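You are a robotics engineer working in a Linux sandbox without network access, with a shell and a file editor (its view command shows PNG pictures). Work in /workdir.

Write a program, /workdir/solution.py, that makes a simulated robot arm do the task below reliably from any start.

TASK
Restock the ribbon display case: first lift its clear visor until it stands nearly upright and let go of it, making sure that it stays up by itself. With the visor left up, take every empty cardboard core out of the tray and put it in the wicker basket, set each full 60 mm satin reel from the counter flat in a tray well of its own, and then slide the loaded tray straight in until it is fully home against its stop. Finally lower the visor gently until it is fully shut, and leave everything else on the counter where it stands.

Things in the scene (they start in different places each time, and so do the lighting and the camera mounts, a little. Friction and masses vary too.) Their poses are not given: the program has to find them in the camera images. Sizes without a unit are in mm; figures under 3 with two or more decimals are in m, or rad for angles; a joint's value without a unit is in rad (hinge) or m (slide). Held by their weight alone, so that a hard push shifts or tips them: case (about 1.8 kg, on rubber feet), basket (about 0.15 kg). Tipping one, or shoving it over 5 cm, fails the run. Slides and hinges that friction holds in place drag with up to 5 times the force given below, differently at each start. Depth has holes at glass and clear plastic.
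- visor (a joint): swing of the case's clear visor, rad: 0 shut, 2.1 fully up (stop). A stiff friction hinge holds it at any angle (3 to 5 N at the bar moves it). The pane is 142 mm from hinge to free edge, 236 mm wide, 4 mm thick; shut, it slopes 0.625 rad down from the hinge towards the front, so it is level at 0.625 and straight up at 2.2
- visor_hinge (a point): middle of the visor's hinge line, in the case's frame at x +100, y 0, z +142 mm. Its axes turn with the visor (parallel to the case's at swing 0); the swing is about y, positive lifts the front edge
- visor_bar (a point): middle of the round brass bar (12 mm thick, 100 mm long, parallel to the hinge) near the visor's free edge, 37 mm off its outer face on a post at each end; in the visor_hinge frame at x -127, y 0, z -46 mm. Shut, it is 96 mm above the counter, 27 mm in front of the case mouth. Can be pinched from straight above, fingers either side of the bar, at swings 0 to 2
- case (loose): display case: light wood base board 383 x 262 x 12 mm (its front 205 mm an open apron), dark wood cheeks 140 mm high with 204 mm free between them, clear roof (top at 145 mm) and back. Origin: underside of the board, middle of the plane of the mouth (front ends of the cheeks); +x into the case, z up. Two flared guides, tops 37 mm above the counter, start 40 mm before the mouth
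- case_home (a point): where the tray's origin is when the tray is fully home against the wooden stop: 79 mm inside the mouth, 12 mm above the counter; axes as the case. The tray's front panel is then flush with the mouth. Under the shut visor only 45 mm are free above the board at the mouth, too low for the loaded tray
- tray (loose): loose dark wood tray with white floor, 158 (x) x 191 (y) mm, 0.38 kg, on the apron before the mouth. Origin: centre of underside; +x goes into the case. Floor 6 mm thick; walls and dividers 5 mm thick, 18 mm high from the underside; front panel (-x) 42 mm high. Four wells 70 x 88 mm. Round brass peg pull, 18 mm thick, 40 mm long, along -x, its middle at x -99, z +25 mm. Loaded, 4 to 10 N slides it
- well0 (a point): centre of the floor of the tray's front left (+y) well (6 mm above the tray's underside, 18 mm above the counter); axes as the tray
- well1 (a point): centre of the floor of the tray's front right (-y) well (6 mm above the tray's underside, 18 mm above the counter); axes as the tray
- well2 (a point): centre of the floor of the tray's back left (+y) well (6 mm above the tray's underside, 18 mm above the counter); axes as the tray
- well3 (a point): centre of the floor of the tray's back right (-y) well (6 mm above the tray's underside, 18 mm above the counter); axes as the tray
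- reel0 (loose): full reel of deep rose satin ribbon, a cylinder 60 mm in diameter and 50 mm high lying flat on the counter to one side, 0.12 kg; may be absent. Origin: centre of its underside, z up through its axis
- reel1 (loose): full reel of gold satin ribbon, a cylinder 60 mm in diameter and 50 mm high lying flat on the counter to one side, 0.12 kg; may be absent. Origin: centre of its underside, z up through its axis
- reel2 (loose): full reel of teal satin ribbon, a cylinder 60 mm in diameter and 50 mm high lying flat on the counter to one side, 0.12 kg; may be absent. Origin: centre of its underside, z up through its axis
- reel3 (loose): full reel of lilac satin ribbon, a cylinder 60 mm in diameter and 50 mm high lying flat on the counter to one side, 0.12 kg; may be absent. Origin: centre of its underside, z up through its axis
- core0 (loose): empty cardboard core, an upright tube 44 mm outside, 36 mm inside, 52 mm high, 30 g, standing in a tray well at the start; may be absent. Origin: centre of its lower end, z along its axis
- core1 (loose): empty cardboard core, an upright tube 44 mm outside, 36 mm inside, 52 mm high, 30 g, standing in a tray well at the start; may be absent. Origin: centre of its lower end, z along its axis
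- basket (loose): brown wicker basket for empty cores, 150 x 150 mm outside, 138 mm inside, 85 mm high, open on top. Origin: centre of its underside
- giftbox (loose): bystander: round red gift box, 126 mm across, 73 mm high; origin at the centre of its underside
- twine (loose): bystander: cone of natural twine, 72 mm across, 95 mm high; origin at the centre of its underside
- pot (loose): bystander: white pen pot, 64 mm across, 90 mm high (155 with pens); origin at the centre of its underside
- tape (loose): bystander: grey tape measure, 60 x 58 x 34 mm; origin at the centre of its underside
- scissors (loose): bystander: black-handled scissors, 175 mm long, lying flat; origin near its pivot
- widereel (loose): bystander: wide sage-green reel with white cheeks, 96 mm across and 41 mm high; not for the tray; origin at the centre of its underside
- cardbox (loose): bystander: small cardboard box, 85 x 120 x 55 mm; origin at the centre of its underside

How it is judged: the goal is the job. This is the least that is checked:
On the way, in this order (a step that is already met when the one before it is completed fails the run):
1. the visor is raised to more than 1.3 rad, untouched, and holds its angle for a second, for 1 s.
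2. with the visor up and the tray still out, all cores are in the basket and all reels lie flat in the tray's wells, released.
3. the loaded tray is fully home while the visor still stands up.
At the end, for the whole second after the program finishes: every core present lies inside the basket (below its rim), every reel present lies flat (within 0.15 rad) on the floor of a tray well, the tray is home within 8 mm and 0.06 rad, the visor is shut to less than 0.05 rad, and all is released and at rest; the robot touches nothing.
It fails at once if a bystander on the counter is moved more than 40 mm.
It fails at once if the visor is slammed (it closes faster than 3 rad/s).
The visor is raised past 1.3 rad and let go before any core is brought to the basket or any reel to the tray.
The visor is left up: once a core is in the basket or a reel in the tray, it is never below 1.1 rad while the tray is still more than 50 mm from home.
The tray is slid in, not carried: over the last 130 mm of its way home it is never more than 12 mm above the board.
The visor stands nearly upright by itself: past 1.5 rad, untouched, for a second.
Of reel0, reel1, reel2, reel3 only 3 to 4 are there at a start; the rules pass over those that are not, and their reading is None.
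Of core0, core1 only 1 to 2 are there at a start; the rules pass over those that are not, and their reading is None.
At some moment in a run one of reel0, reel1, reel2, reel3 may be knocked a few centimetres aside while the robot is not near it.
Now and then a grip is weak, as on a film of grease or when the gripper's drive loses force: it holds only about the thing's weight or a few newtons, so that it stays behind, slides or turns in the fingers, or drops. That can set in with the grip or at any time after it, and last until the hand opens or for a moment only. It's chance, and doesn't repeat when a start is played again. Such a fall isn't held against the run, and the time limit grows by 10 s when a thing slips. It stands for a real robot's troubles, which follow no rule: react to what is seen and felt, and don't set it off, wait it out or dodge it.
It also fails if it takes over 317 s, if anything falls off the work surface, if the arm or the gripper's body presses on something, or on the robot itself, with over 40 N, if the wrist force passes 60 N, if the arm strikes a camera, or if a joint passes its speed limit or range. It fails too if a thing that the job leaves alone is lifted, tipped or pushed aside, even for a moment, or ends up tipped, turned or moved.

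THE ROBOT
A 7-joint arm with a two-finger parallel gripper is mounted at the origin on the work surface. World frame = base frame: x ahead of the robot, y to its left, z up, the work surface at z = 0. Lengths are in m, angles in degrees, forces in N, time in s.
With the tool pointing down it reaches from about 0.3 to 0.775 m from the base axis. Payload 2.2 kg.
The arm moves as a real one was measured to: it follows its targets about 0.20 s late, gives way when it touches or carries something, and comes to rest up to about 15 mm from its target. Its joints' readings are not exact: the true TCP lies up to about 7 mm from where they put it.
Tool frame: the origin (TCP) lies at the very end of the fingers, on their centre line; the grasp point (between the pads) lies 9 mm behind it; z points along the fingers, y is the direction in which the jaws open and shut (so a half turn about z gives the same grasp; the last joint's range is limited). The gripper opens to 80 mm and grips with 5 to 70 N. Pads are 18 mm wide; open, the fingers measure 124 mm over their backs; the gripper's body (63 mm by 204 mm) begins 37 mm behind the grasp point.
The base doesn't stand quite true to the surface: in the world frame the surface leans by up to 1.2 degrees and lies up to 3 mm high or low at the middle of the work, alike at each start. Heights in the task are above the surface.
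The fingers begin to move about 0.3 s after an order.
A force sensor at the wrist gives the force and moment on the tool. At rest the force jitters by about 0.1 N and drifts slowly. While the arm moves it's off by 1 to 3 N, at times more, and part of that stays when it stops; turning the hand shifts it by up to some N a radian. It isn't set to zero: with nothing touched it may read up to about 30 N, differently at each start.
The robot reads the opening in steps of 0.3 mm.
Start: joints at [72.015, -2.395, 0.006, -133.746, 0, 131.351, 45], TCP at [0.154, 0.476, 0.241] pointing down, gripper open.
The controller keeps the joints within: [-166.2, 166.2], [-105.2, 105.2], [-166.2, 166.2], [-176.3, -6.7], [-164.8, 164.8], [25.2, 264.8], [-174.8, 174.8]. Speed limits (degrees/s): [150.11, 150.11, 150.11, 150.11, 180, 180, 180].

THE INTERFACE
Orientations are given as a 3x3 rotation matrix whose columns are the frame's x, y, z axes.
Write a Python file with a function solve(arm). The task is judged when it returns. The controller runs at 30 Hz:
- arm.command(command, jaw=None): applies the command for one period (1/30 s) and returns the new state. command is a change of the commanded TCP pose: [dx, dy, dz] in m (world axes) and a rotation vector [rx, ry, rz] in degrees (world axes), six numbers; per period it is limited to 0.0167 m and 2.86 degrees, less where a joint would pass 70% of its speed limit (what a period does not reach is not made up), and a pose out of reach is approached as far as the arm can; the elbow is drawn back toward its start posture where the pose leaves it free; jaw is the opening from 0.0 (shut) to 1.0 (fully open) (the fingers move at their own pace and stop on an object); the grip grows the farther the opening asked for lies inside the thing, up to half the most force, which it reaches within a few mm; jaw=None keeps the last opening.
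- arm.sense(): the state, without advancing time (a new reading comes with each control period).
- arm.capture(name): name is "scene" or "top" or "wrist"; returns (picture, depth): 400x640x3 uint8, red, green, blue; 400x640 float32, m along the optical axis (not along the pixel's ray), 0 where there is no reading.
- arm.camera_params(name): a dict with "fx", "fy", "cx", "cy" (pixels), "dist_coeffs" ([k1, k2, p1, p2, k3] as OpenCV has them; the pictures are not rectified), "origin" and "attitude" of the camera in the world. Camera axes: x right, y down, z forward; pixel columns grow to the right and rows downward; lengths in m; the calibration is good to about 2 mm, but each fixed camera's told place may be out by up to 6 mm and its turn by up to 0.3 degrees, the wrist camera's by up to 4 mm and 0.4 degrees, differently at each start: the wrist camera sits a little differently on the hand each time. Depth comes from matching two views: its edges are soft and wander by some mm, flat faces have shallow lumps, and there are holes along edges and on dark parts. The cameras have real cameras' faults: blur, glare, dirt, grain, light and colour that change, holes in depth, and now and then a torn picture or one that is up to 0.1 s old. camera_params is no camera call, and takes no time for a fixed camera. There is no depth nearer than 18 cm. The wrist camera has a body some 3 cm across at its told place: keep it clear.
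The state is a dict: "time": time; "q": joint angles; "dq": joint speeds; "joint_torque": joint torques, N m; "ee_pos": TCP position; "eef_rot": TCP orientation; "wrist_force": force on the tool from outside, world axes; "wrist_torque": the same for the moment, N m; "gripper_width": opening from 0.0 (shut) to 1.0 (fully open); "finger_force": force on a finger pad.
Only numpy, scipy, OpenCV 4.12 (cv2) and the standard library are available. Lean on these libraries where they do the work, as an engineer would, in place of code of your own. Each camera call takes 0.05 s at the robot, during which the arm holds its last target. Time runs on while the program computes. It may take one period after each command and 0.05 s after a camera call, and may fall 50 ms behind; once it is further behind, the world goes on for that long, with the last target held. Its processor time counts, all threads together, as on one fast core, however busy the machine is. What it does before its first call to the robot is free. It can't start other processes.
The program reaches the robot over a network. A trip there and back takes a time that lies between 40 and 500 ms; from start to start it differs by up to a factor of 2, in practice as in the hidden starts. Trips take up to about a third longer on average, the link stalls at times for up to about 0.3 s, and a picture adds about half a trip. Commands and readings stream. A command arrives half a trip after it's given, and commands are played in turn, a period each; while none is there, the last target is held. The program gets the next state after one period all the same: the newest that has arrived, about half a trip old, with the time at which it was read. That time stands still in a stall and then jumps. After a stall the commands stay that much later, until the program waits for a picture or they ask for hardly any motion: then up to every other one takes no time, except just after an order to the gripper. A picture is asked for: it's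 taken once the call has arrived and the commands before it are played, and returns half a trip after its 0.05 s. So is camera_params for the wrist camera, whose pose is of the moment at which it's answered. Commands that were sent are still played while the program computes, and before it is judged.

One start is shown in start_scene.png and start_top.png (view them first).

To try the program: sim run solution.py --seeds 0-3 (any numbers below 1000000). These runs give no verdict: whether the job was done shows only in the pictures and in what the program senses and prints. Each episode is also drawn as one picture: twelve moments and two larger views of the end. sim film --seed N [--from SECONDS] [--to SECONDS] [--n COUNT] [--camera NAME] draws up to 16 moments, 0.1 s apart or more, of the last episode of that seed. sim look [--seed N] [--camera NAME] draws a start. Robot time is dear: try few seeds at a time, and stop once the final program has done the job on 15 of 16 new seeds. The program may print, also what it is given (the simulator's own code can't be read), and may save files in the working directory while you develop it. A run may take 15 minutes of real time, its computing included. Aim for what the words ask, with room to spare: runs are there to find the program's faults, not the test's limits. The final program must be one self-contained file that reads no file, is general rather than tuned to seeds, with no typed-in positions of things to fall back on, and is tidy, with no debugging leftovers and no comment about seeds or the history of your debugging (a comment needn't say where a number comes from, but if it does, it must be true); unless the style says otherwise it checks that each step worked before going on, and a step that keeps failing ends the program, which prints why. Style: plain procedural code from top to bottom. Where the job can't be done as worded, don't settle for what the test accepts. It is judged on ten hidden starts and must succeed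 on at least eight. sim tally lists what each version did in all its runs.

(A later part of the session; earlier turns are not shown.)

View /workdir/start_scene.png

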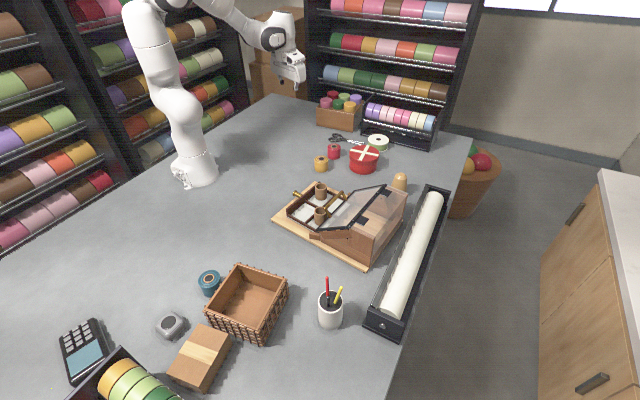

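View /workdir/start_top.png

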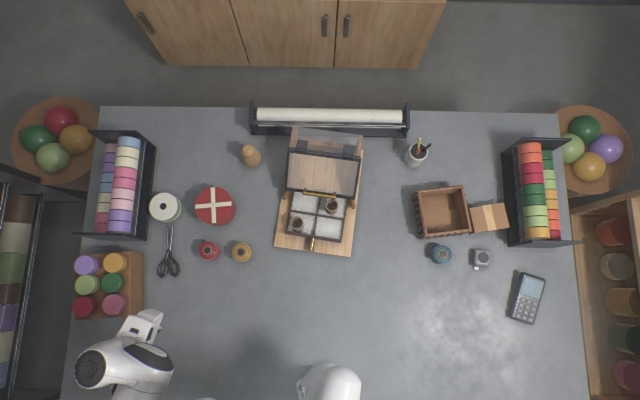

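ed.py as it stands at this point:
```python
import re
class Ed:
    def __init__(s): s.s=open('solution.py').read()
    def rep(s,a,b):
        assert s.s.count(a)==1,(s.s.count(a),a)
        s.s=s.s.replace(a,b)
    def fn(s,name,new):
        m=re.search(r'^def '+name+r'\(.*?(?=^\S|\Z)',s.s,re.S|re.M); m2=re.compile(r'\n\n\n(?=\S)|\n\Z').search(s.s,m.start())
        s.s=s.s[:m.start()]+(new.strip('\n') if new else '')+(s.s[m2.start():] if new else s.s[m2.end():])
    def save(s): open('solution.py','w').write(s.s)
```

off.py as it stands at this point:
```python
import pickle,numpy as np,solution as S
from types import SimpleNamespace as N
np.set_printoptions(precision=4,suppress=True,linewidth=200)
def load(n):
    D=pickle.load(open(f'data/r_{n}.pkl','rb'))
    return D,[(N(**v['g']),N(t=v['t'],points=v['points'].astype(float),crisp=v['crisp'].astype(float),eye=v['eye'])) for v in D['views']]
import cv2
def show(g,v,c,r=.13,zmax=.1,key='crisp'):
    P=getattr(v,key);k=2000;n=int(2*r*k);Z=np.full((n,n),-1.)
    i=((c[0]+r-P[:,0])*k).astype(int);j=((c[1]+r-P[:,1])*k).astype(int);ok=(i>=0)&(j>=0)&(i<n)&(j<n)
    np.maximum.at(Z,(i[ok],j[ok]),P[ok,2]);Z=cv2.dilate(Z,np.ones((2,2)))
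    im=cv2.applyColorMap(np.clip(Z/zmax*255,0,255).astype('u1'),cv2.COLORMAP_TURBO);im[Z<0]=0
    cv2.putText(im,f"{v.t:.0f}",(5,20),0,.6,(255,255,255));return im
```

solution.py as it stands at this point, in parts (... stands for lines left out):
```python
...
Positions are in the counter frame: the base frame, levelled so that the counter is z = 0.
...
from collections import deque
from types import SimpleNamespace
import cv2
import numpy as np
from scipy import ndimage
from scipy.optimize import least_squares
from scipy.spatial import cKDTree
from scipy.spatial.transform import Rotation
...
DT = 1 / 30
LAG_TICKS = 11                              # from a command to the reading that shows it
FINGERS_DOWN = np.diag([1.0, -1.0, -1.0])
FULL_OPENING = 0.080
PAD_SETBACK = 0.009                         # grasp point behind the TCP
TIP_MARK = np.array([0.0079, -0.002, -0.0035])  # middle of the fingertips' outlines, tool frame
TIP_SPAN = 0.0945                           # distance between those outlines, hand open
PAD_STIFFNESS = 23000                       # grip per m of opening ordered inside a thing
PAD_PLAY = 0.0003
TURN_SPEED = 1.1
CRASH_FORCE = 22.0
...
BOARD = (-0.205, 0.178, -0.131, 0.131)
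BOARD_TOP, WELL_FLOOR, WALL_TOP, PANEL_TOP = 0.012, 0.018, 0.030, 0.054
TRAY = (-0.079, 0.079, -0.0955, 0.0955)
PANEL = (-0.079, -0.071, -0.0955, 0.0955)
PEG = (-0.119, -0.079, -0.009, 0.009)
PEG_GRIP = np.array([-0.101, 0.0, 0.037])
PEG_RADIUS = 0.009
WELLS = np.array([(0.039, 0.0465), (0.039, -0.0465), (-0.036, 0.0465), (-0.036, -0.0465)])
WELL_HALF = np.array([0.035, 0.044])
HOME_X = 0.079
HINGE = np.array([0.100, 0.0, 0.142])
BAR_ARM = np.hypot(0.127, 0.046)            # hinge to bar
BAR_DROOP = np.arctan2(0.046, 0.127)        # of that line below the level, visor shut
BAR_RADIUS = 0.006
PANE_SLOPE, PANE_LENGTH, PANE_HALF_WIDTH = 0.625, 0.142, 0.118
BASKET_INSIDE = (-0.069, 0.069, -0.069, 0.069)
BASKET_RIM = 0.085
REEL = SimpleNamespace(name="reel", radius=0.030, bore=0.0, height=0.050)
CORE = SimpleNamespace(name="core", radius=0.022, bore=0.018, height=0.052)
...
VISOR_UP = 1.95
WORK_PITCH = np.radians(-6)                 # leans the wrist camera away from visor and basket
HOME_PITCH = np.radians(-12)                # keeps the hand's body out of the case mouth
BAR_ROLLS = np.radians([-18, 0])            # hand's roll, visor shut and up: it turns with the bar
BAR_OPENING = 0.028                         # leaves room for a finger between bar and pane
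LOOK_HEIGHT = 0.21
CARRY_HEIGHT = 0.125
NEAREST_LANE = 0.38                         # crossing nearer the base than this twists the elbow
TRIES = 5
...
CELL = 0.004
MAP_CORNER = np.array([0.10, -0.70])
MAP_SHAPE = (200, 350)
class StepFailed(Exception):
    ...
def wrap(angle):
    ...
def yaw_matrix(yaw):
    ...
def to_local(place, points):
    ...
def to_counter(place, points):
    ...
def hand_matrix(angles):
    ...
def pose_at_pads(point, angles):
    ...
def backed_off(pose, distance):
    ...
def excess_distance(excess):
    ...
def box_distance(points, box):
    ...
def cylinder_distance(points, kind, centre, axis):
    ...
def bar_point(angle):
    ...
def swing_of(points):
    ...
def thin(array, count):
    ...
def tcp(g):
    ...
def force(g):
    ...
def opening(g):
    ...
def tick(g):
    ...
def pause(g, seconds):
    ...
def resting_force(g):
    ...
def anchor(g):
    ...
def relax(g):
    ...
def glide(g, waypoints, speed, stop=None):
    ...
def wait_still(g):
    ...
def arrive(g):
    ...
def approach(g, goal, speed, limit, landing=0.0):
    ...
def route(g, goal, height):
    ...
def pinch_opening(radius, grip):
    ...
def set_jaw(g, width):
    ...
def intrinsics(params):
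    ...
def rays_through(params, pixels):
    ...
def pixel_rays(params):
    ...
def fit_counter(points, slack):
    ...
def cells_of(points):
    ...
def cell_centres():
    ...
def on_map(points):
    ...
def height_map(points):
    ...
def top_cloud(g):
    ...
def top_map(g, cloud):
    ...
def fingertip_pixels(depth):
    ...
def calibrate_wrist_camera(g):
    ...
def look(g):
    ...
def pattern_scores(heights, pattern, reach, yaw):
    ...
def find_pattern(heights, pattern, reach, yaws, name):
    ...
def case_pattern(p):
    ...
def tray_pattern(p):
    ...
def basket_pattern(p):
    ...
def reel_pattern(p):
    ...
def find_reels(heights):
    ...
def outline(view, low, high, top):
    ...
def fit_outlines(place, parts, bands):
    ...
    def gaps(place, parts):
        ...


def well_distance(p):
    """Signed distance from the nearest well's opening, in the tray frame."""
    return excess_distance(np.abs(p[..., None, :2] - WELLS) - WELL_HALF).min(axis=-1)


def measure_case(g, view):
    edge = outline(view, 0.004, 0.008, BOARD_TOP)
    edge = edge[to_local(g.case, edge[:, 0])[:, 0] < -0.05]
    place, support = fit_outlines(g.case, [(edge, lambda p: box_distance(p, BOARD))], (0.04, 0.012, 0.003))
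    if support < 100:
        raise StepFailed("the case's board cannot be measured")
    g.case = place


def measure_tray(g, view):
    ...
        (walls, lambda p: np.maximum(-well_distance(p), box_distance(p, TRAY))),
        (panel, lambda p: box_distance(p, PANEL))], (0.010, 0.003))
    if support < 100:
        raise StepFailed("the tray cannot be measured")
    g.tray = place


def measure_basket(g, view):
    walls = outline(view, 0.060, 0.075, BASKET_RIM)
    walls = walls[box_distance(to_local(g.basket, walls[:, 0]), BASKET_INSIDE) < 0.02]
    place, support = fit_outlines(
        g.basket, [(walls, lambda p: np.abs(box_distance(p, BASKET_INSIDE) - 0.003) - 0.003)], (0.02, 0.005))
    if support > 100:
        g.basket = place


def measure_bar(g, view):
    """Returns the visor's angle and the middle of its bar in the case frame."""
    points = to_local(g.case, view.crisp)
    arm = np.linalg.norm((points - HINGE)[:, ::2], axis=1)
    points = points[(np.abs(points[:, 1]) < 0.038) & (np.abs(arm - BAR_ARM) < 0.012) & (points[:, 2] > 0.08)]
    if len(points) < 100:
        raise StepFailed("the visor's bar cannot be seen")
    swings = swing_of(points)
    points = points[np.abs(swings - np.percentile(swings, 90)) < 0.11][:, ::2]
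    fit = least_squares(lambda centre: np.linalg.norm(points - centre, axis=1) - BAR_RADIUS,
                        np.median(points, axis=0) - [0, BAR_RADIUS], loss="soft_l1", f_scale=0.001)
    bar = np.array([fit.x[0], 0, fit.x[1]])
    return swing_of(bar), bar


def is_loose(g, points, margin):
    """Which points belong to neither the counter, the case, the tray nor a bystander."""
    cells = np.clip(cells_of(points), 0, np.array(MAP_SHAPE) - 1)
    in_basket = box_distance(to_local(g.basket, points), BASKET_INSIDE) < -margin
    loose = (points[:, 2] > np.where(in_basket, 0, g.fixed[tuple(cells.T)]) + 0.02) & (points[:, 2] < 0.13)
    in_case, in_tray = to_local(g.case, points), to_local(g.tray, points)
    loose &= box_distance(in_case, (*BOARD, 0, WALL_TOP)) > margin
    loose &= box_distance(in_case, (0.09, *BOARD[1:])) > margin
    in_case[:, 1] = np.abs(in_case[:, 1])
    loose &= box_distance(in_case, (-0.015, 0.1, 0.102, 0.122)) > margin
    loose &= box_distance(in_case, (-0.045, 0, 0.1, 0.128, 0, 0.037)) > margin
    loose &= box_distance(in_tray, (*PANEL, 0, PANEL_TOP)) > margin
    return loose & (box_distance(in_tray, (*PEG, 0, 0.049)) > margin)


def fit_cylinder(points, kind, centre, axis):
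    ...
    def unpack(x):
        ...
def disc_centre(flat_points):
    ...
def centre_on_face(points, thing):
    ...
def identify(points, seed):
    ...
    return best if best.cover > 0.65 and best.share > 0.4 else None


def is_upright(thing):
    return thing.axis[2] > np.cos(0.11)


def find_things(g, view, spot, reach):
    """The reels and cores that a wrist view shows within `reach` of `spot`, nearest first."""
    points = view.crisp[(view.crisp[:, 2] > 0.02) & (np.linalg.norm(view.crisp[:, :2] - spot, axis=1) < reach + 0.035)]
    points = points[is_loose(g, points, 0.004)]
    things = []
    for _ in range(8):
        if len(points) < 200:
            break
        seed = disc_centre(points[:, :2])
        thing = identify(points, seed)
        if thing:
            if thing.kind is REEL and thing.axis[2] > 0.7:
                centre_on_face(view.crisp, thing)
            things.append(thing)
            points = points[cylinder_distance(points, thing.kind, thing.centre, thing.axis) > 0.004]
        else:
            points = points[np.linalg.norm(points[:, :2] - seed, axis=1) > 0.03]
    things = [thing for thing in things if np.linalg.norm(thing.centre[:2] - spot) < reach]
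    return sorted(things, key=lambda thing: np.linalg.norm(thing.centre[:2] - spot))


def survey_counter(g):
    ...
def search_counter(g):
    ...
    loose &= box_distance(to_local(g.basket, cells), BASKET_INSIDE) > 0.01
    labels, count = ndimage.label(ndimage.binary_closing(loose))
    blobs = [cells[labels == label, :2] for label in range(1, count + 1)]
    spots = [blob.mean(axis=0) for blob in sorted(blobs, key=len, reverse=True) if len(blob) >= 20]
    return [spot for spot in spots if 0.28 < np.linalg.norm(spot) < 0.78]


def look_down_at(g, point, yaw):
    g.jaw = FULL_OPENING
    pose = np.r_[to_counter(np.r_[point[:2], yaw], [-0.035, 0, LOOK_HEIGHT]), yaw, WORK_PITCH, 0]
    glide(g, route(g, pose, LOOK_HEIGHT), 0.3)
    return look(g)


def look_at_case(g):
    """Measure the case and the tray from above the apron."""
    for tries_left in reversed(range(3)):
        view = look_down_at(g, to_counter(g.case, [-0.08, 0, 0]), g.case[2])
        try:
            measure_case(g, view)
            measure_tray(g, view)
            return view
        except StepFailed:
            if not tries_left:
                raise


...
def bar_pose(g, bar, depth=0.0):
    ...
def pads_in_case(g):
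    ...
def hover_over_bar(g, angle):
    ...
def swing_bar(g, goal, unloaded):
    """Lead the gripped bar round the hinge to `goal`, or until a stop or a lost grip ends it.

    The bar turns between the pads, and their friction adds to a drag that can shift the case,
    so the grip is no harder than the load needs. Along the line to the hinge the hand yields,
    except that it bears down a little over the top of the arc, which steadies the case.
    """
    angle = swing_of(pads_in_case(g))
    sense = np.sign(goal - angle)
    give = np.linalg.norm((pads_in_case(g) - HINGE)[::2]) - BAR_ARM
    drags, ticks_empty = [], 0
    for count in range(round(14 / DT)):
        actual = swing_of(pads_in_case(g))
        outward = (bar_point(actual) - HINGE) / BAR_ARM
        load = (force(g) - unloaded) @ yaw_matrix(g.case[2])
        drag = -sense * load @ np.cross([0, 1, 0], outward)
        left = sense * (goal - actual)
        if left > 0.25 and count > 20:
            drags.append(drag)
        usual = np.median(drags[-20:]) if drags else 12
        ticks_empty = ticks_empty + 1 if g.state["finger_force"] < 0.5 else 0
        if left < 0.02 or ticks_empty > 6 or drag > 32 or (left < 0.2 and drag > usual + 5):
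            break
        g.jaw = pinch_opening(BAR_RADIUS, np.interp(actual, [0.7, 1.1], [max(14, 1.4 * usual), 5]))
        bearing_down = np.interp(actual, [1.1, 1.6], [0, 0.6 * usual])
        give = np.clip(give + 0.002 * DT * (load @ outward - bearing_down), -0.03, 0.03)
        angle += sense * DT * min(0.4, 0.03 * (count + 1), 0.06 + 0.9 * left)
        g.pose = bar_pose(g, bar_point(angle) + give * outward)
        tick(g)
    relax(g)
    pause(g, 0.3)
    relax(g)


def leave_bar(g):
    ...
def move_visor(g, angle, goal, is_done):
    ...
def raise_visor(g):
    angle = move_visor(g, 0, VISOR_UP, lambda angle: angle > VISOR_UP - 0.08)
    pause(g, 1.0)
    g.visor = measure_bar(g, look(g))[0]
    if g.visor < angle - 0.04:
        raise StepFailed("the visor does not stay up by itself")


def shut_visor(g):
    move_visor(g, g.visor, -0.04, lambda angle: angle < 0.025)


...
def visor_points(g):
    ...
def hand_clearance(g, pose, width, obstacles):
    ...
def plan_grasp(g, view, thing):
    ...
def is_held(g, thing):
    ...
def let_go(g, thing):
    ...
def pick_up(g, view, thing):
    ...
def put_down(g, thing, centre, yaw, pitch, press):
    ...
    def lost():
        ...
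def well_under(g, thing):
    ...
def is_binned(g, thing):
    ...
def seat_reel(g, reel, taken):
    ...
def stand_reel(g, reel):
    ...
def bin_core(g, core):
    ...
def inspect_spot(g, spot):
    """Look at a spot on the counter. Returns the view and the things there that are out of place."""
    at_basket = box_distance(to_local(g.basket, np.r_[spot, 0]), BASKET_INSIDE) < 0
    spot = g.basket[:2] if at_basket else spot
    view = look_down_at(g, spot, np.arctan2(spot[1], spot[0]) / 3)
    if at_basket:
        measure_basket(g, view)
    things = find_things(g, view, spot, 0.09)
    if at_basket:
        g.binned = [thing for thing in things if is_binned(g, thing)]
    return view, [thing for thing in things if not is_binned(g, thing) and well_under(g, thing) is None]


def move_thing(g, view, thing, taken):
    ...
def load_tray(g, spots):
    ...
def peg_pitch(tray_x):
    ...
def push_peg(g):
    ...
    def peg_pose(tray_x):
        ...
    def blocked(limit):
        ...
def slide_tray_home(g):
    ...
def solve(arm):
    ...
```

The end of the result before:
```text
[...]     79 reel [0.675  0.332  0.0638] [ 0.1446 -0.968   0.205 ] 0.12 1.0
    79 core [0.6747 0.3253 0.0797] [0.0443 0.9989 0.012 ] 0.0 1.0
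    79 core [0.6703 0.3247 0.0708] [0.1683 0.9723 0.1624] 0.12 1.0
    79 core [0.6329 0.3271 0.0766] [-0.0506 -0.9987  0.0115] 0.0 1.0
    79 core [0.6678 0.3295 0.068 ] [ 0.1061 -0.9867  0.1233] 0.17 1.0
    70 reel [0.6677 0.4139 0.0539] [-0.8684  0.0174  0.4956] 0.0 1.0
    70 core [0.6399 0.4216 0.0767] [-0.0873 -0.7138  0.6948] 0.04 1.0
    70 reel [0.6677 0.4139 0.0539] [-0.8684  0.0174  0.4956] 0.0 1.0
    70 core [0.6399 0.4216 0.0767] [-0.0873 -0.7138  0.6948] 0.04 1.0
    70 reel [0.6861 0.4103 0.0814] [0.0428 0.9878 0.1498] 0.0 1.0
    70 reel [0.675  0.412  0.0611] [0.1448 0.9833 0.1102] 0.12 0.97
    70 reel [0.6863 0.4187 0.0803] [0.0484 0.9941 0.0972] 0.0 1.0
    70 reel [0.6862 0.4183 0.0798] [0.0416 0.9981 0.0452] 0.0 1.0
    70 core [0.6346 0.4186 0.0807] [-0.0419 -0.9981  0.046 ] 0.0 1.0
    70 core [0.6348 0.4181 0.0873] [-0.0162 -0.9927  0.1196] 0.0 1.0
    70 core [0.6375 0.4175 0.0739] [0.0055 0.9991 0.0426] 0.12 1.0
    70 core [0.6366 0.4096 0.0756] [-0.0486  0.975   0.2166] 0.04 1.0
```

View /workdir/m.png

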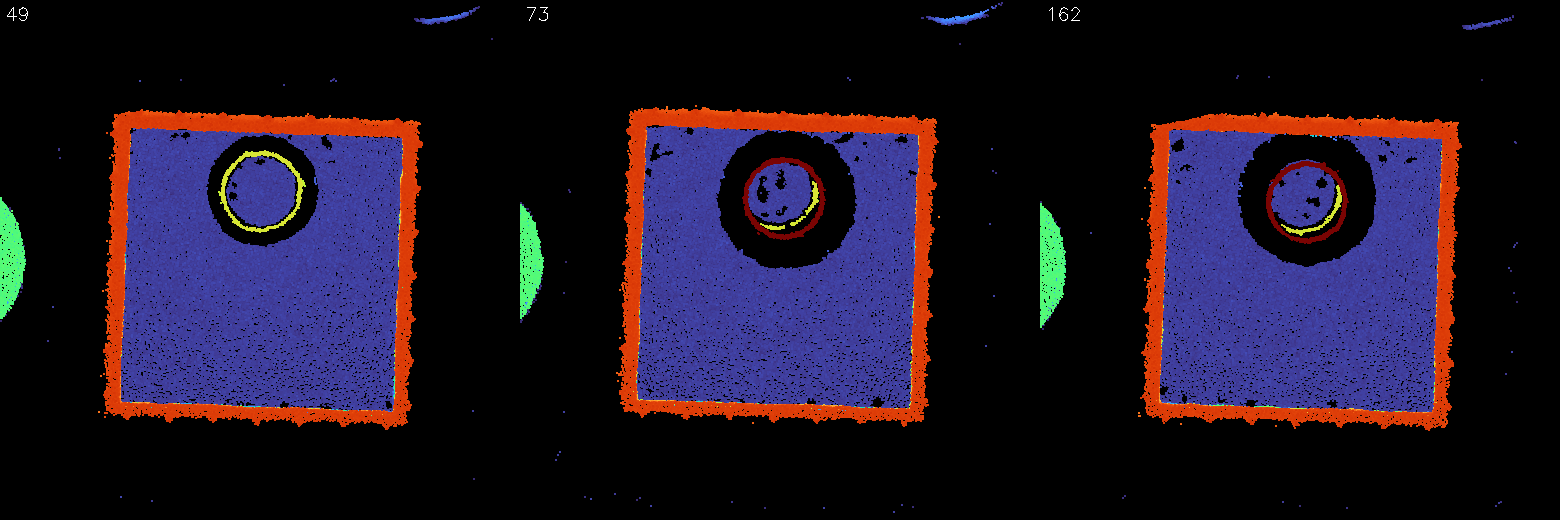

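```bash
cd /workdir; python3 - <<'E'
from ed import Ed
e=Ed()
e.fn('measure_basket','''
def measure_basket(g, view):
    rim = view.crisp[np.abs(view.crisp[:, 2] - BASKET_RIM) < 0.004, None]
    middle_line = [(rim, lambda p: box_distance(p, BASKET_INSIDE) - 0.004)]
    place, support = fit_outlines(g.basket, middle_line, (0.025, 0.010))
    if support > 100:
        g.basket = place
''')
e.rep("BASKET_INSIDE) < -margin","BASKET_INSIDE) < -margin - 0.002")
e.fn('measure_case','''
def fit_board(g, view):
    edge = outline(view, 0.004, 0.008, BOARD_TOP)
    edge = edge[to_local(g.case, edge[:, 0])[:, 0] < -0.05]
    return fit_outlines(g.case, [(edge, lambda p: box_distance(p, BOARD))], (0.04, 0.012, 0.003))


def measure_case(g, view):
    place, support = fit_board(g, view)
    if support < 100:
        raise StepFailed("the case's board cannot be measured")
    g.case = place


def follow_case(g, view):
    """Follow a slide of the case along its length, which is all that a view over the bar shows well."""
    place, support = fit_board(g, view)
    slide = to_local(g.case, to_counter(place, [BOARD[0], 0, 0]))[0] - BOARD[0]
    if support > 100 and abs(slide) > 0.003:
        g.case = np.r_[to_counter(g.case, [slide, 0, 0])[:2], g.case[2]]
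''')
e.rep('''    points = to_local(g.case, view.crisp)
    arm =''','''    follow_case(g, view)
    points = to_local(g.case, view.crisp)
    arm =''')
e.rep('''        seed = disc_centre(points[:, :2])
        thing = identify(points, seed)
''','''        clump = largest_clump(points)
        if clump.sum() < 200:
            break
        seed = disc_centre(points[clump, :2])
        thing = identify(points[clump], seed)
''')
e.rep("points = points[np.linalg.norm(points[:, :2] - seed, axis=1) > 0.03]","points = points[~clump | (np.linalg.norm(points[:, :2] - seed, axis=1) > 0.03)]")
e.rep('''def find_things(''','''def largest_clump(points):
    """Which points form the largest patch that hangs together, seen from above."""
    cells = cells_of(points)
    cells -= cells.min(axis=0)
    filled = np.zeros(cells.max(axis=0) + 1, bool)
    filled[tuple(cells.T)] = True
    labels = ndimage.label(filled, np.ones((3, 3)))[0][tuple(cells.T)]
    return labels == np.bincount(labels).argmax()


def find_things(''')
e.rep("[1.1, 1.6], [0, 0.6","[1.3, 1.7], [0, 0.6")
e.rep("g.visor, -0.04,","g.visor, -0.06,")
e.rep("angle > VISOR_UP - 0.08","angle > VISOR_UP - 0.12")
e.rep('''def look_down_at(g, point, yaw):
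    g.jaw = FULL_OPENING
''','''def look_down_at(g, point, yaw):
    """Look at a point on the counter from above, or from as near as the raised visor allows."""
    x, y, _ = to_local(g.case, np.r_[point[:2], 0])
    if abs(y) < PANE_HALF_WIDTH + 0.13:
        point = to_counter(g.case, [min(x, -0.03), y, 0])
    g.jaw = FULL_OPENING
''')
e.save()
E
python3 - <<'E'
from off import *
import time
for n in ['0.32578','0.31706','0.35298']:
    D,V=load(n)
    for g,v in V[1:]:
        if abs(v.eye[1]-g.basket[1])<.05 and v.eye[0]>.55:
            t0=time.process_time();S.measure_basket(g,v);T=S.find_things(g,v,g.basket[:2],.09);dt=time.process_time()-t0
            print(round(v.t),round(dt,2),g.basket,' | '.join(f"{t.kind.name} {t.centre} c{t.cover:.2f} s{t.share:.2f}" for t in T))
        if abs(g.pose[3]-1.57)<.3: c=g.case.copy();p,s=S.fit_board(g,v);print('   bar',round(v.t),s,S.to_local(c,S.to_counter(p,[-.205,0,0]))[0]+.205,S.measure_bar(g,v))
E
cat > inj2.txt <<'E'
# drop things on purpose, part-way along the carry
import random as _r
_pd=put_down; _left={'reel':3,'core':1}
def put_down(g,thing,centre,*a):
    global tick
    rng=_D.setdefault('rng',_r.Random(int(g.park[0]*1e9+g.case[0]*1e6)))
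    if _left[thing.kind.name]<=0 or thing.axis[2]<.9: return _pd(g,thing,centre,*a)
    _left[thing.kind.name]-=1
    d=rng.uniform(.07,.24) if thing.kind is REEL else rng.uniform(.12,.33); old=tick; st=[0]
    def tk(g):
        if st[0]==0 and np.linalg.norm(g.pose[:2]-centre[:2])<d and tcp(g)[2]>.09: st[0]=1
        if st[0]:
            st[0]+=1; g.jaw=.075 if st[0]<12 else 0
        old(g)
    tick=tk
    try: return _pd(g,thing,centre,*a)
    finally: tick=old; print('  INJECTED drop',round(d,2))
def shut_visor(g): pass
def slide_tray_home(g): pass
E
cat solution.py wrap.txt inj2.txt > dev.py; sim run dev.py --seeds 5,8,9 > o.txt || cat o.txt;  grep -v -e measure_ -e 'approach  ' o.txt | cut -c1-220
```

```text
   bar 9 229 -0.0013278059170188095 (np.float64(0.004553633343551244), array([-0.0282,  0.    ,  0.0962]))
   bar 27 241 0.010673834729401366 (np.float64(1.892338171467106), array([0.0965, 0.    , 0.2776]))
   bar 28 243 0.0111466815260082 (np.float64(1.8892575895858723), array([0.0961, 0.    , 0.2777]))
49 0.05 [ 0.5857  0.3734 -0.0354] core [0.6265 0.3734 0.0325] c1.00 s1.00
73 0.05 [ 0.5877  0.3744 -0.0364] core [0.624  0.3733 0.0844] c1.00 s0.99
162 0.05 [ 0.5874  0.3738 -0.032 ] core [0.624  0.3729 0.0843] c1.00 s0.97
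170 0.05 [ 0.5874  0.3738 -0.0324] core [0.6252 0.3739 0.0857] c0.88 s0.96
178 0.05 [ 0.5875  0.3738 -0.0336] core [0.6259 0.3725 0.0858] c0.92 s0.98
   bar 9 215 -0.000827227094508276 (np.float64(0.004381239117971059), array([-0.0274,  0.    ,  0.0965]))
   bar 26 220 -0.0006547951318746359 (np.float64(1.9642369185630524), array([0.1062, 0.    , 0.2779]))
   bar 28 247 -0.000961189013831798 (np.float64(1.9630367724438673), array([0.1061, 0.    , 0.278 ]))
47 0.06 [ 0.5771  0.3507 -0.3652] core [0.6028 0.3398 0.0326] c1.00 s1.00
68 0.09 [ 0.5766  0.3501 -0.3672] core [0.6043 0.3387 0.0323] c1.00 s1.00 | core [0.5509 0.3739 0.032 ] c1.00 s1.00
   bar 150 249 -0.0008004731788733566 (np.float64(1.962666482571041), array([0.106 , 0.    , 0.2778]))
   bar 167 169 -0.0008813500528872809 (np.float64(0.0071265629706060984), array([-0.0276,  0.    ,  0.0968]))
   bar 9 244 -0.0009171327208297997 (np.float64(0.00328266016989881), array([-0.0278,  0.    ,  0.0962]))
   bar 26 251 -0.000418712005767069 (np.float64(1.996600504110405), array([0.1106, 0.    , 0.2771]))
   bar 28 270 -0.0005382236601578216 (np.float64(1.9964341495401294), array([0.1106, 0.    , 0.277 ]))
49 0.47 [ 0.559   0.3493 -0.0641] core [0.586  0.3498 0.032 ] c1.00 s1.00
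   bar 150 233 -0.00044765354099282617 (np.float64(1.996593982697903), array([0.1106, 0.    , 0.2771]))
   bar 167 254 -0.0009931843800772555 (np.float64(0.0035203179962920994), array([-0.0278,  0.    ,  0.0962]))
seed 5: ran (181.74 s, 5.03 s of it while the program computed)
  peaks (forces smoothed over 0.04 s; joint_speed as a share of its limit): {'wrist_N': 10.51, 'joint_speed': 0.61}
  printed:
    [   8.9] visor at 0.004 rad
    [  19.8]    swing_bar [110.3  -1.3 272.7]
    [  25.6] visor at 1.896 rad
    [  30.3]    find_things core w1[-4.6 -0.1] z45 t0.02 c1.00 s1.00 | core w2[-7.3 13.3] z45 t0.01 c1.00 s1.00
    [  30.3] 0 of 4 reels seated, 0 of 2 cores in the basket
    [  30.3]    plan_grasp [-11.  -6.] lp -6
    [  38.6]   INJECTED drop 0.26
    [  38.6] a core slipped from the fingers
    [  41.8]    find_things core w2[-7.4 13.3] z45 t0.00 c1.00 s1.00
    [  41.8] 0 of 4 reels seated, 0 of 2 cores in the basket
    [  41.8]    plan_grasp [-11.  -6.] lp -6
    [  58.0]    find_things core [613.8 374. ] z32 t0.04 c1.00 s0.99
    [  60.8]    find_things none
    [  60.8] 0 of 4 reels seated, 1 of 2 cores in the basket
    [  63.2]    find_things core [579.1 216.5] z21 t1.57 c1.00 s1.00
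    [  63.2]    plan_grasp [-65.   0.] lp 90
    [  79.0]    find_things core [611.7 372. ] z32 t0.01 c1.00 s1.00 | core [556.3 364.6] z27 t1.56 c1.00 s1.00
    [  81.9]    find_things none
    [  81.9] 0 of 4 reels seated, 2 of 2 cores in the basket
    [  84.7]    find_things reel [412.  274.1] z26 t0.00 c1.00 s0.96
    [  84.7]    plan_grasp [-11.  -6.] lp -6
    [  96.1]    approach contact [-1.   0.2 32.9] 2.4s
    [  97.6]   INJECTED drop 0.11
    [  97.6] a reel slipped from the fingers
    [  99.8]    find_things reel w0[  6.3 -12.8] z50 t0.22 c1.00 s0.99
    [  99.8] 0 of 4 reels seated, 2 of 2 cores in the basket
    [  99.8]    plan_grasp [-11. -12.] lp 1
    [ 106.8]   INJECTED drop 0.14
    [ 106.8] a reel slipped from the fingers
    [ 108.5]    find_things reel w0[ 1.1 -1.7] z44 t0.00 c1.00 s0.96
    [ 108.5] 1 of 4 reels seated, 2 of 2 cores in the basket
    [ 110.0]    find_things reel w0[ 0.3 -1.5] z44 t0.01 c1.00 s0.96
    [ 111.6]    find_things reel w0[ 0.1 -1. ] z44 t0.00 c1.00 s0.98
    [ 114.7]    find_things reel [ 410.5 -273.7] z26 t0.01 c1.00 s0.96
    [ 114.7]    plan_grasp [-12.  -6.] lp -6
    [ 122.8]   INJECTED drop 0.22
    [ 122.8] a reel slipped from the fingers
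    [ 125.0]    find_things reel w0[ 0.8 -1.9] z44 t0.00 c1.00 s0.96
    [ 125.0] 1 of 4 reels seated, 2 of 2 cores in the basket
    [ 127.0]    find_things reel [395. -82.] z26 t0.01 c1.00 s0.96
    [ 127.0]    plan_grasp [-12.  -6.] lp -6
    [ 138.6]    approach contact [0.7 0.1 2.2] 3.4s
    [ 142.2]    find_things reel w0[ 0.7 -1.5] z44 t0.00 c1.00 s0.97 | reel w1[ 1.5 -0.7] z44 t0.01 c1.00 s0.96
    [ 142.2] 2 of 4 reels seated, 2 of 2 cores in the basket
    [ 145.7]    find_things reel [417.4 391.7] z26 t0.00 c0.99 s0.95
    [ 145.7]    plan_grasp [-11.  -6.] lp -6
    [ 157.6]    approach contact [0.4 0.1 2.1] 2.8s
    [ 161.1]    find_things reel w2[ 2.1 -0.3] z44 t0.00 c1.00 s0.96 | reel w0[ 1.  -1.6] z44 t0.01 c1.00 s0.97 | reel w1[ 1.2 -1.3] z44 t0.00 c1.00 s0.95
    [ 161.1] 3 of 4 reels seated, 2 of 2 cores in the basket
    [ 164.5]    find_things reel [ 445.7 -419.2] z26 t0.00 c1.00 s0.94
    [ 164.5]    plan_grasp [-11.  -6.] lp -6
    [ 176.6]    approach contact [ 0.3 -0.1  1.8] 2.8s
    [ 180.1]    find_things reel w3[2.5 0.2] z44 t0.01 c0.99 s0.97 | reel w2[ 1.9 -0.4] z44 t0.01 c1.00 s0.97 | reel w0[ 0.9 -1.9] z44 t0.01 c1.00 s0.96 | reel w1[ 1.3 -1.2] z44 t0.00 c1.00 s0.96
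    [ 180.1] 4 of 4 reels seated, 2 of 2 cores in the basket
    [ 180.1] done
    /workdir/data/r_0.32578.pkl
seed 8: stopped at 253.96 s: the program stopped with an error, or used up its computing time (253.96 s, 4.53 s of it while the program computed)
  peaks (forces smoothed over 0.04 s; joint_speed as a share of its limit): {'wrist_N': 12.35, 'joint_speed': 0.61}
  printed:
    Traceback (most recent call last):
      File "/workdir/dev.py", line 1169, in solve
        _b.print(name); _D['log']=np.array(_D['log']); _pk.dump(_D,open(name,'wb'))
                                                       ~~~~~~~~^^^^^^^^^^^^^^^^^^^^
    OSError: [Errno 27] File too large
    [   9.0] visor at 0.003 rad
    [  19.1] visor at 0.004 rad
    [  29.8]    swing_bar [110.1   0.5 270.7]
    [  37.4] visor at 1.787 rad
    [  44.8]    swing_bar [105.1   0.3 261.3]
    [  50.7] visor at 1.942 rad
    [  55.4]    find_things core w2[-6.2 -2.4] z45 t0.01 c1.00 s1.00 | core w1[-4.8 -7.7] z45 t0.01 c1.00 s1.00
    [  55.4] 0 of 3 reels seated, 0 of 2 cores in the basket
    [  55.4]    plan_grasp [ 3. -6.] lp -6
    [  63.5]   INJECTED drop 0.3
    [  63.5] a core slipped from the fingers
    [  66.3]    find_things core w1[-3.6 -3.5] z45 t0.03 c1.00 s0.99
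    [  66.3] 0 of 3 reels seated, 0 of 2 cores in the basket
    [  66.3]    plan_grasp [ 3. -6.] lp -6
    [  83.0]    find_things core [ 614.5 -362.5] z32 t0.03 c1.00 s0.99
    [  85.8]    find_things none
    [  85.8] 0 of 3 reels seated, 1 of 2 cores in the basket
    [  88.5]    find_things core [ 596.5 -192.7] z21 t1.57 c1.00 s1.00
    [  88.5]    plan_grasp [ 66. -12.] lp 78
    [ 104.4]    find_things core [ 532.8 -376.4] z27 t1.57 c1.00 s1.00 | core [ 615.2 -364. ] z32 t0.01 c1.00 s1.00
    [ 107.3]    find_things none
    [ 107.3] 0 of 3 reels seated, 2 of 2 cores in the basket
    [ 110.1]    find_things reel [425.7 325.3] z26 t0.01 c0.99 s0.95
    [ 110.1]    plan_grasp [-57.  -6.] lp -6
    [ 119.2]   INJECTED drop 0.21
    [ 119.2] a reel slipped from the fingers
    [ 121.5]    find_things none
    [ 121.5] 0 of 3 reels seated, 2 of 2 cores in the basket
    [ 123.4]    find_things none
    [ 125.9]    find_things reel [418.7 390.9] z26 t0.01 c1.00 s0.95
    [ 125.9]    plan_grasp [ 3. -6.] lp -6
    [ 131.7]   INJECTED drop 0.08
    [ 131.7] a reel slipped from the fingers
    [ 135.3]    find_things none
    [ 135.3] 0 of 3 reels seated, 2 of 2 cores in the basket
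    [ 138.7]    find_things reel [419.2 395.7] z26 t0.00 c0.93 s0.95
    [ 138.7]    plan_grasp [ 3. -6.] lp -6
    [ 148.1]   INJECTED drop 0.13
    [ 148.1] a reel slipped from the fingers
    [ 150.1]    find_things reel w2[10.4 -5.4] z48 t1.57 c1.00 s1.00
    [ 150.1] 0 of 3 reels seated, 2 of 2 cores in the basket
    [ 150.1]    plan_grasp [  3. -12.] lp 78
    [ 163.4]    approach contact [ 0.4 -0.2 -3. ] 4.0s
    [ 168.6]    find_things none
    [ 168.6] 0 of 3 reels seated, 2 of 2 cores in the basket
    [ 171.4]    find_things reel [ 407.3 -232.3] z25 t0.01 c1.00 s0.98
    [ 171.4]    plan_grasp [ 2. -6.] lp -6
    [ 183.2]    approach contact [0.  0.  0.9] 2.8s
    [ 186.7]    find_things reel w1[ 0.  -0.6] z43 t0.01 c1.00 s0.99
    [ 186.7] 1 of 3 reels seated, 2 of 2 cores in the basket
    [ 188.5]    find_things none
    [ 192.0]    find_things reel [ 414.6 -385.3] z26 t0.00 c0.93 s0.96
    [ 192.0]    plan_grasp [ 2. -6.] lp -6
    [ 205.6]    approach contact [-1.5 -0.4  2.2] 3.4s
    [ 209.8]    find_things reel w0[ 1.1 -1.8] z44 t0.00 c1.00 s0.96 | reel w1[-0.1 -0.6] z44 t0.01 c1.00 s0.97
    [ 209.8] 2 of 3 reels seated, 2 of 2 cores in the basket
    [ 214.0]    search_counter [[0.281, 0.234]]
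    [ 218.0]    find_things reel [282.9 237.8] z30 t1.57 c1.00 s0.99
    [ 218.0]    plan_grasp [ 21. -12.] lp 78
    [ 235.8]    find_things reel w0[ 1.1 -1.5] z44 t0.01 c0.99 s0.96 | reel w1[ 0.4 -0.5] z43 t0.01 c1.00 s0.97
    [ 235.8] 2 of 3 reels seated, 2 of 2 cores in the basket
    [ 238.9]    find_things reel [410.1 352.3] z26 t0.01 c1.00 s0.95
    [ 238.9]    plan_grasp [ 2. -6.] lp -6
    [ 250.4]    approach contact [1.  0.2 1.9] 2.9s
    [ 253.9]    find_things reel w2[2.1 0.2] z44 t0.00 c1.00 s0.96 | reel w0[ 1.4 -1.9] z44 t0.01 c1.00 s0.97 | reel w1[-0.1 -0.4] z43 t0.01 c1.00 s0.98
    [ 253.9] 3 of 3 reels seated, 2 of 2 cores in the basket
    [ 253.9] done
    /workdir/data/r_0.34784.pkl
seed 9: ran (223.28 s, 4.76 s of it while the program computed)
  peaks (forces smoothed over 0.04 s; joint_speed as a share of its limit): {'wrist_N': 10.29, 'joint_speed': 0.62}
  printed:
    [   9.5] visor at 0.004 rad
    [  20.2]    swing_bar [107.4  -1.1 273. ]
    [  26.5] visor at 1.957 rad
    [  31.4]    find_things core w2[-2.3  3.4] z45 t0.01 c1.00 s1.00
    [  31.4] 0 of 3 reels seated, 0 of 1 cores in the basket
    [  31.4]    plan_grasp [ 5. -6.] lp -6
    [  38.8]   INJECTED drop 0.21
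    [  38.8] a core slipped from the fingers
    [  43.0]    find_things none
    [  43.0] 0 of 3 reels seated, 0 of 1 cores in the basket
    [  45.9]    find_things none
    [  49.8]    find_things reel [ 376.  -221.6] z26 t0.01 c0.97 s0.97
    [  49.8]    plan_grasp [ 5. -6.] lp -6
    [  63.7]   INJECTED drop 0.08
    [  63.7] a reel slipped from the fingers
    [  66.0]    find_things reel w3[ 0.2 27.3] z55 t1.25 c1.00 s1.00
    [  66.0] 0 of 3 reels seated, 0 of 1 cores in the basket
    [  66.0]    plan_grasp [ -7. -12.] lp 59
    [  76.8]    approach contact [ 0.3 -0.   4.9] 2.4s
    [  81.7]    find_things none
    [  81.7] 0 of 3 reels seated, 0 of 1 cores in the basket
    [  84.5]    find_things reel [ 341.3 -143.9] z26 t0.00 c0.99 s0.96
    [  84.5]    plan_grasp [ 5. -6.] lp -6
    [  98.1]   INJECTED drop 0.13
    [  98.1] a reel slipped from the fingers
    [ 100.3]    find_things reel w3[27.6 -8.1] z55 t0.46 c1.00 s1.00
    [ 100.3] 0 of 3 reels seated, 0 of 1 cores in the basket
    [ 100.3]    plan_grasp [  5. -12.] lp 15
    [ 111.6]    approach contact [ 0.2 -0.4  1.2] 2.8s
    [ 116.3]    find_things none
    [ 116.3] 0 of 3 reels seated, 0 of 1 cores in the basket
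    [ 119.2]    find_things reel [ 330.8 -145.5] z25 t0.00 c1.00 s0.99
    [ 119.2]    plan_grasp [ 6. -6.] lp -6
    [ 132.8]   INJECTED drop 0.09
    [ 132.8] a reel slipped from the fingers
    [ 134.9]    find_things reel w3[15.2  8.9] z51 t0.27 c1.00 s1.00
    [ 134.9] 0 of 3 reels seated, 0 of 1 cores in the basket
    [ 134.9]    plan_grasp [  5. -12.] lp 4
    [ 146.0]    approach contact [ 0.2 -0.4  0.6] 2.8s
    [ 150.7]    find_things none
    [ 150.7] 0 of 3 reels seated, 0 of 1 cores in the basket
    [ 153.7]    find_things reel [ 330.5 -147. ] z25 t0.01 c0.94 s0.99
    [ 153.7]    plan_grasp [ 6. -6.] lp -6
    [ 165.3]    approach contact [ 0.4 -0.1  1.2] 2.9s
    [ 168.9]    find_things reel w1[ 1.  -1.2] z44 t0.00 c1.00 s0.97
    [ 168.9] 1 of 3 reels seated, 0 of 1 cores in the basket
    [ 171.0]    find_things reel w1[ 2.  -0.3] z44 t0.01 c1.00 s0.98
    [ 172.7]    find_things reel w1[1.8 0.1] z44 t0.01 c1.00 s0.99
    [ 174.3]    find_things reel w1[ 1.9 -0.3] z44 t0.00 c1.00 s0.99
    [ 177.4]    find_things reel [418.8 276.4] z26 t0.00 c0.99 s0.95
    [ 177.4]    plan_grasp [ 6. -6.] lp -6
    [ 189.4]    approach contact [0.3 0.1 2.2] 2.9s
    [ 193.1]    find_things reel w0[ 0.4 -1.4] z45 t0.01 c1.00 s0.96 | reel w1[ 1.  -1.3] z44 t0.00 c1.00 s0.98
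    [ 193.1] 2 of 3 reels seated, 0 of 1 cores in the basket
    [ 196.4]    find_things reel [ 425.6 -387.7] z26 t0.01 c0.99 s0.96
    [ 196.4]    plan_grasp [ 6. -6.] lp -6
    [ 208.4]    approach contact [0.3 0.1 1.9] 2.9s
    [ 212.6]    find_things reel w3[1.4 0. ] z44 t0.01 c0.99 s0.96 | reel w0[ 0.1 -1.9] z45 t0.00 c0.99 s0.97 | reel w1[ 0.6 -1. ] z44 t0.01 c1.00 s0.98
    [ 212.6] 3 of 3 reels seated, 0 of 1 cores in the basket
    [ 217.1]    search_counter [[0.583, 0.202]]
    [ 221.5]    find_things core [580.4 201.9] z21 t1.57 c1.00 s1.00
    [ 221.5] stopped: there is no room to grip the core at [0.58  0.202 0.021]
    /workdir/data/r_0.32638.pkl
seed 5 drawn, picture: /workdir/pics/film_35_5.png
seed 8 drawn, picture: /workdir/pics/film_35_8.png
seed 9 drawn, picture: /workdir/pics/film_35_9.png
3 run
```

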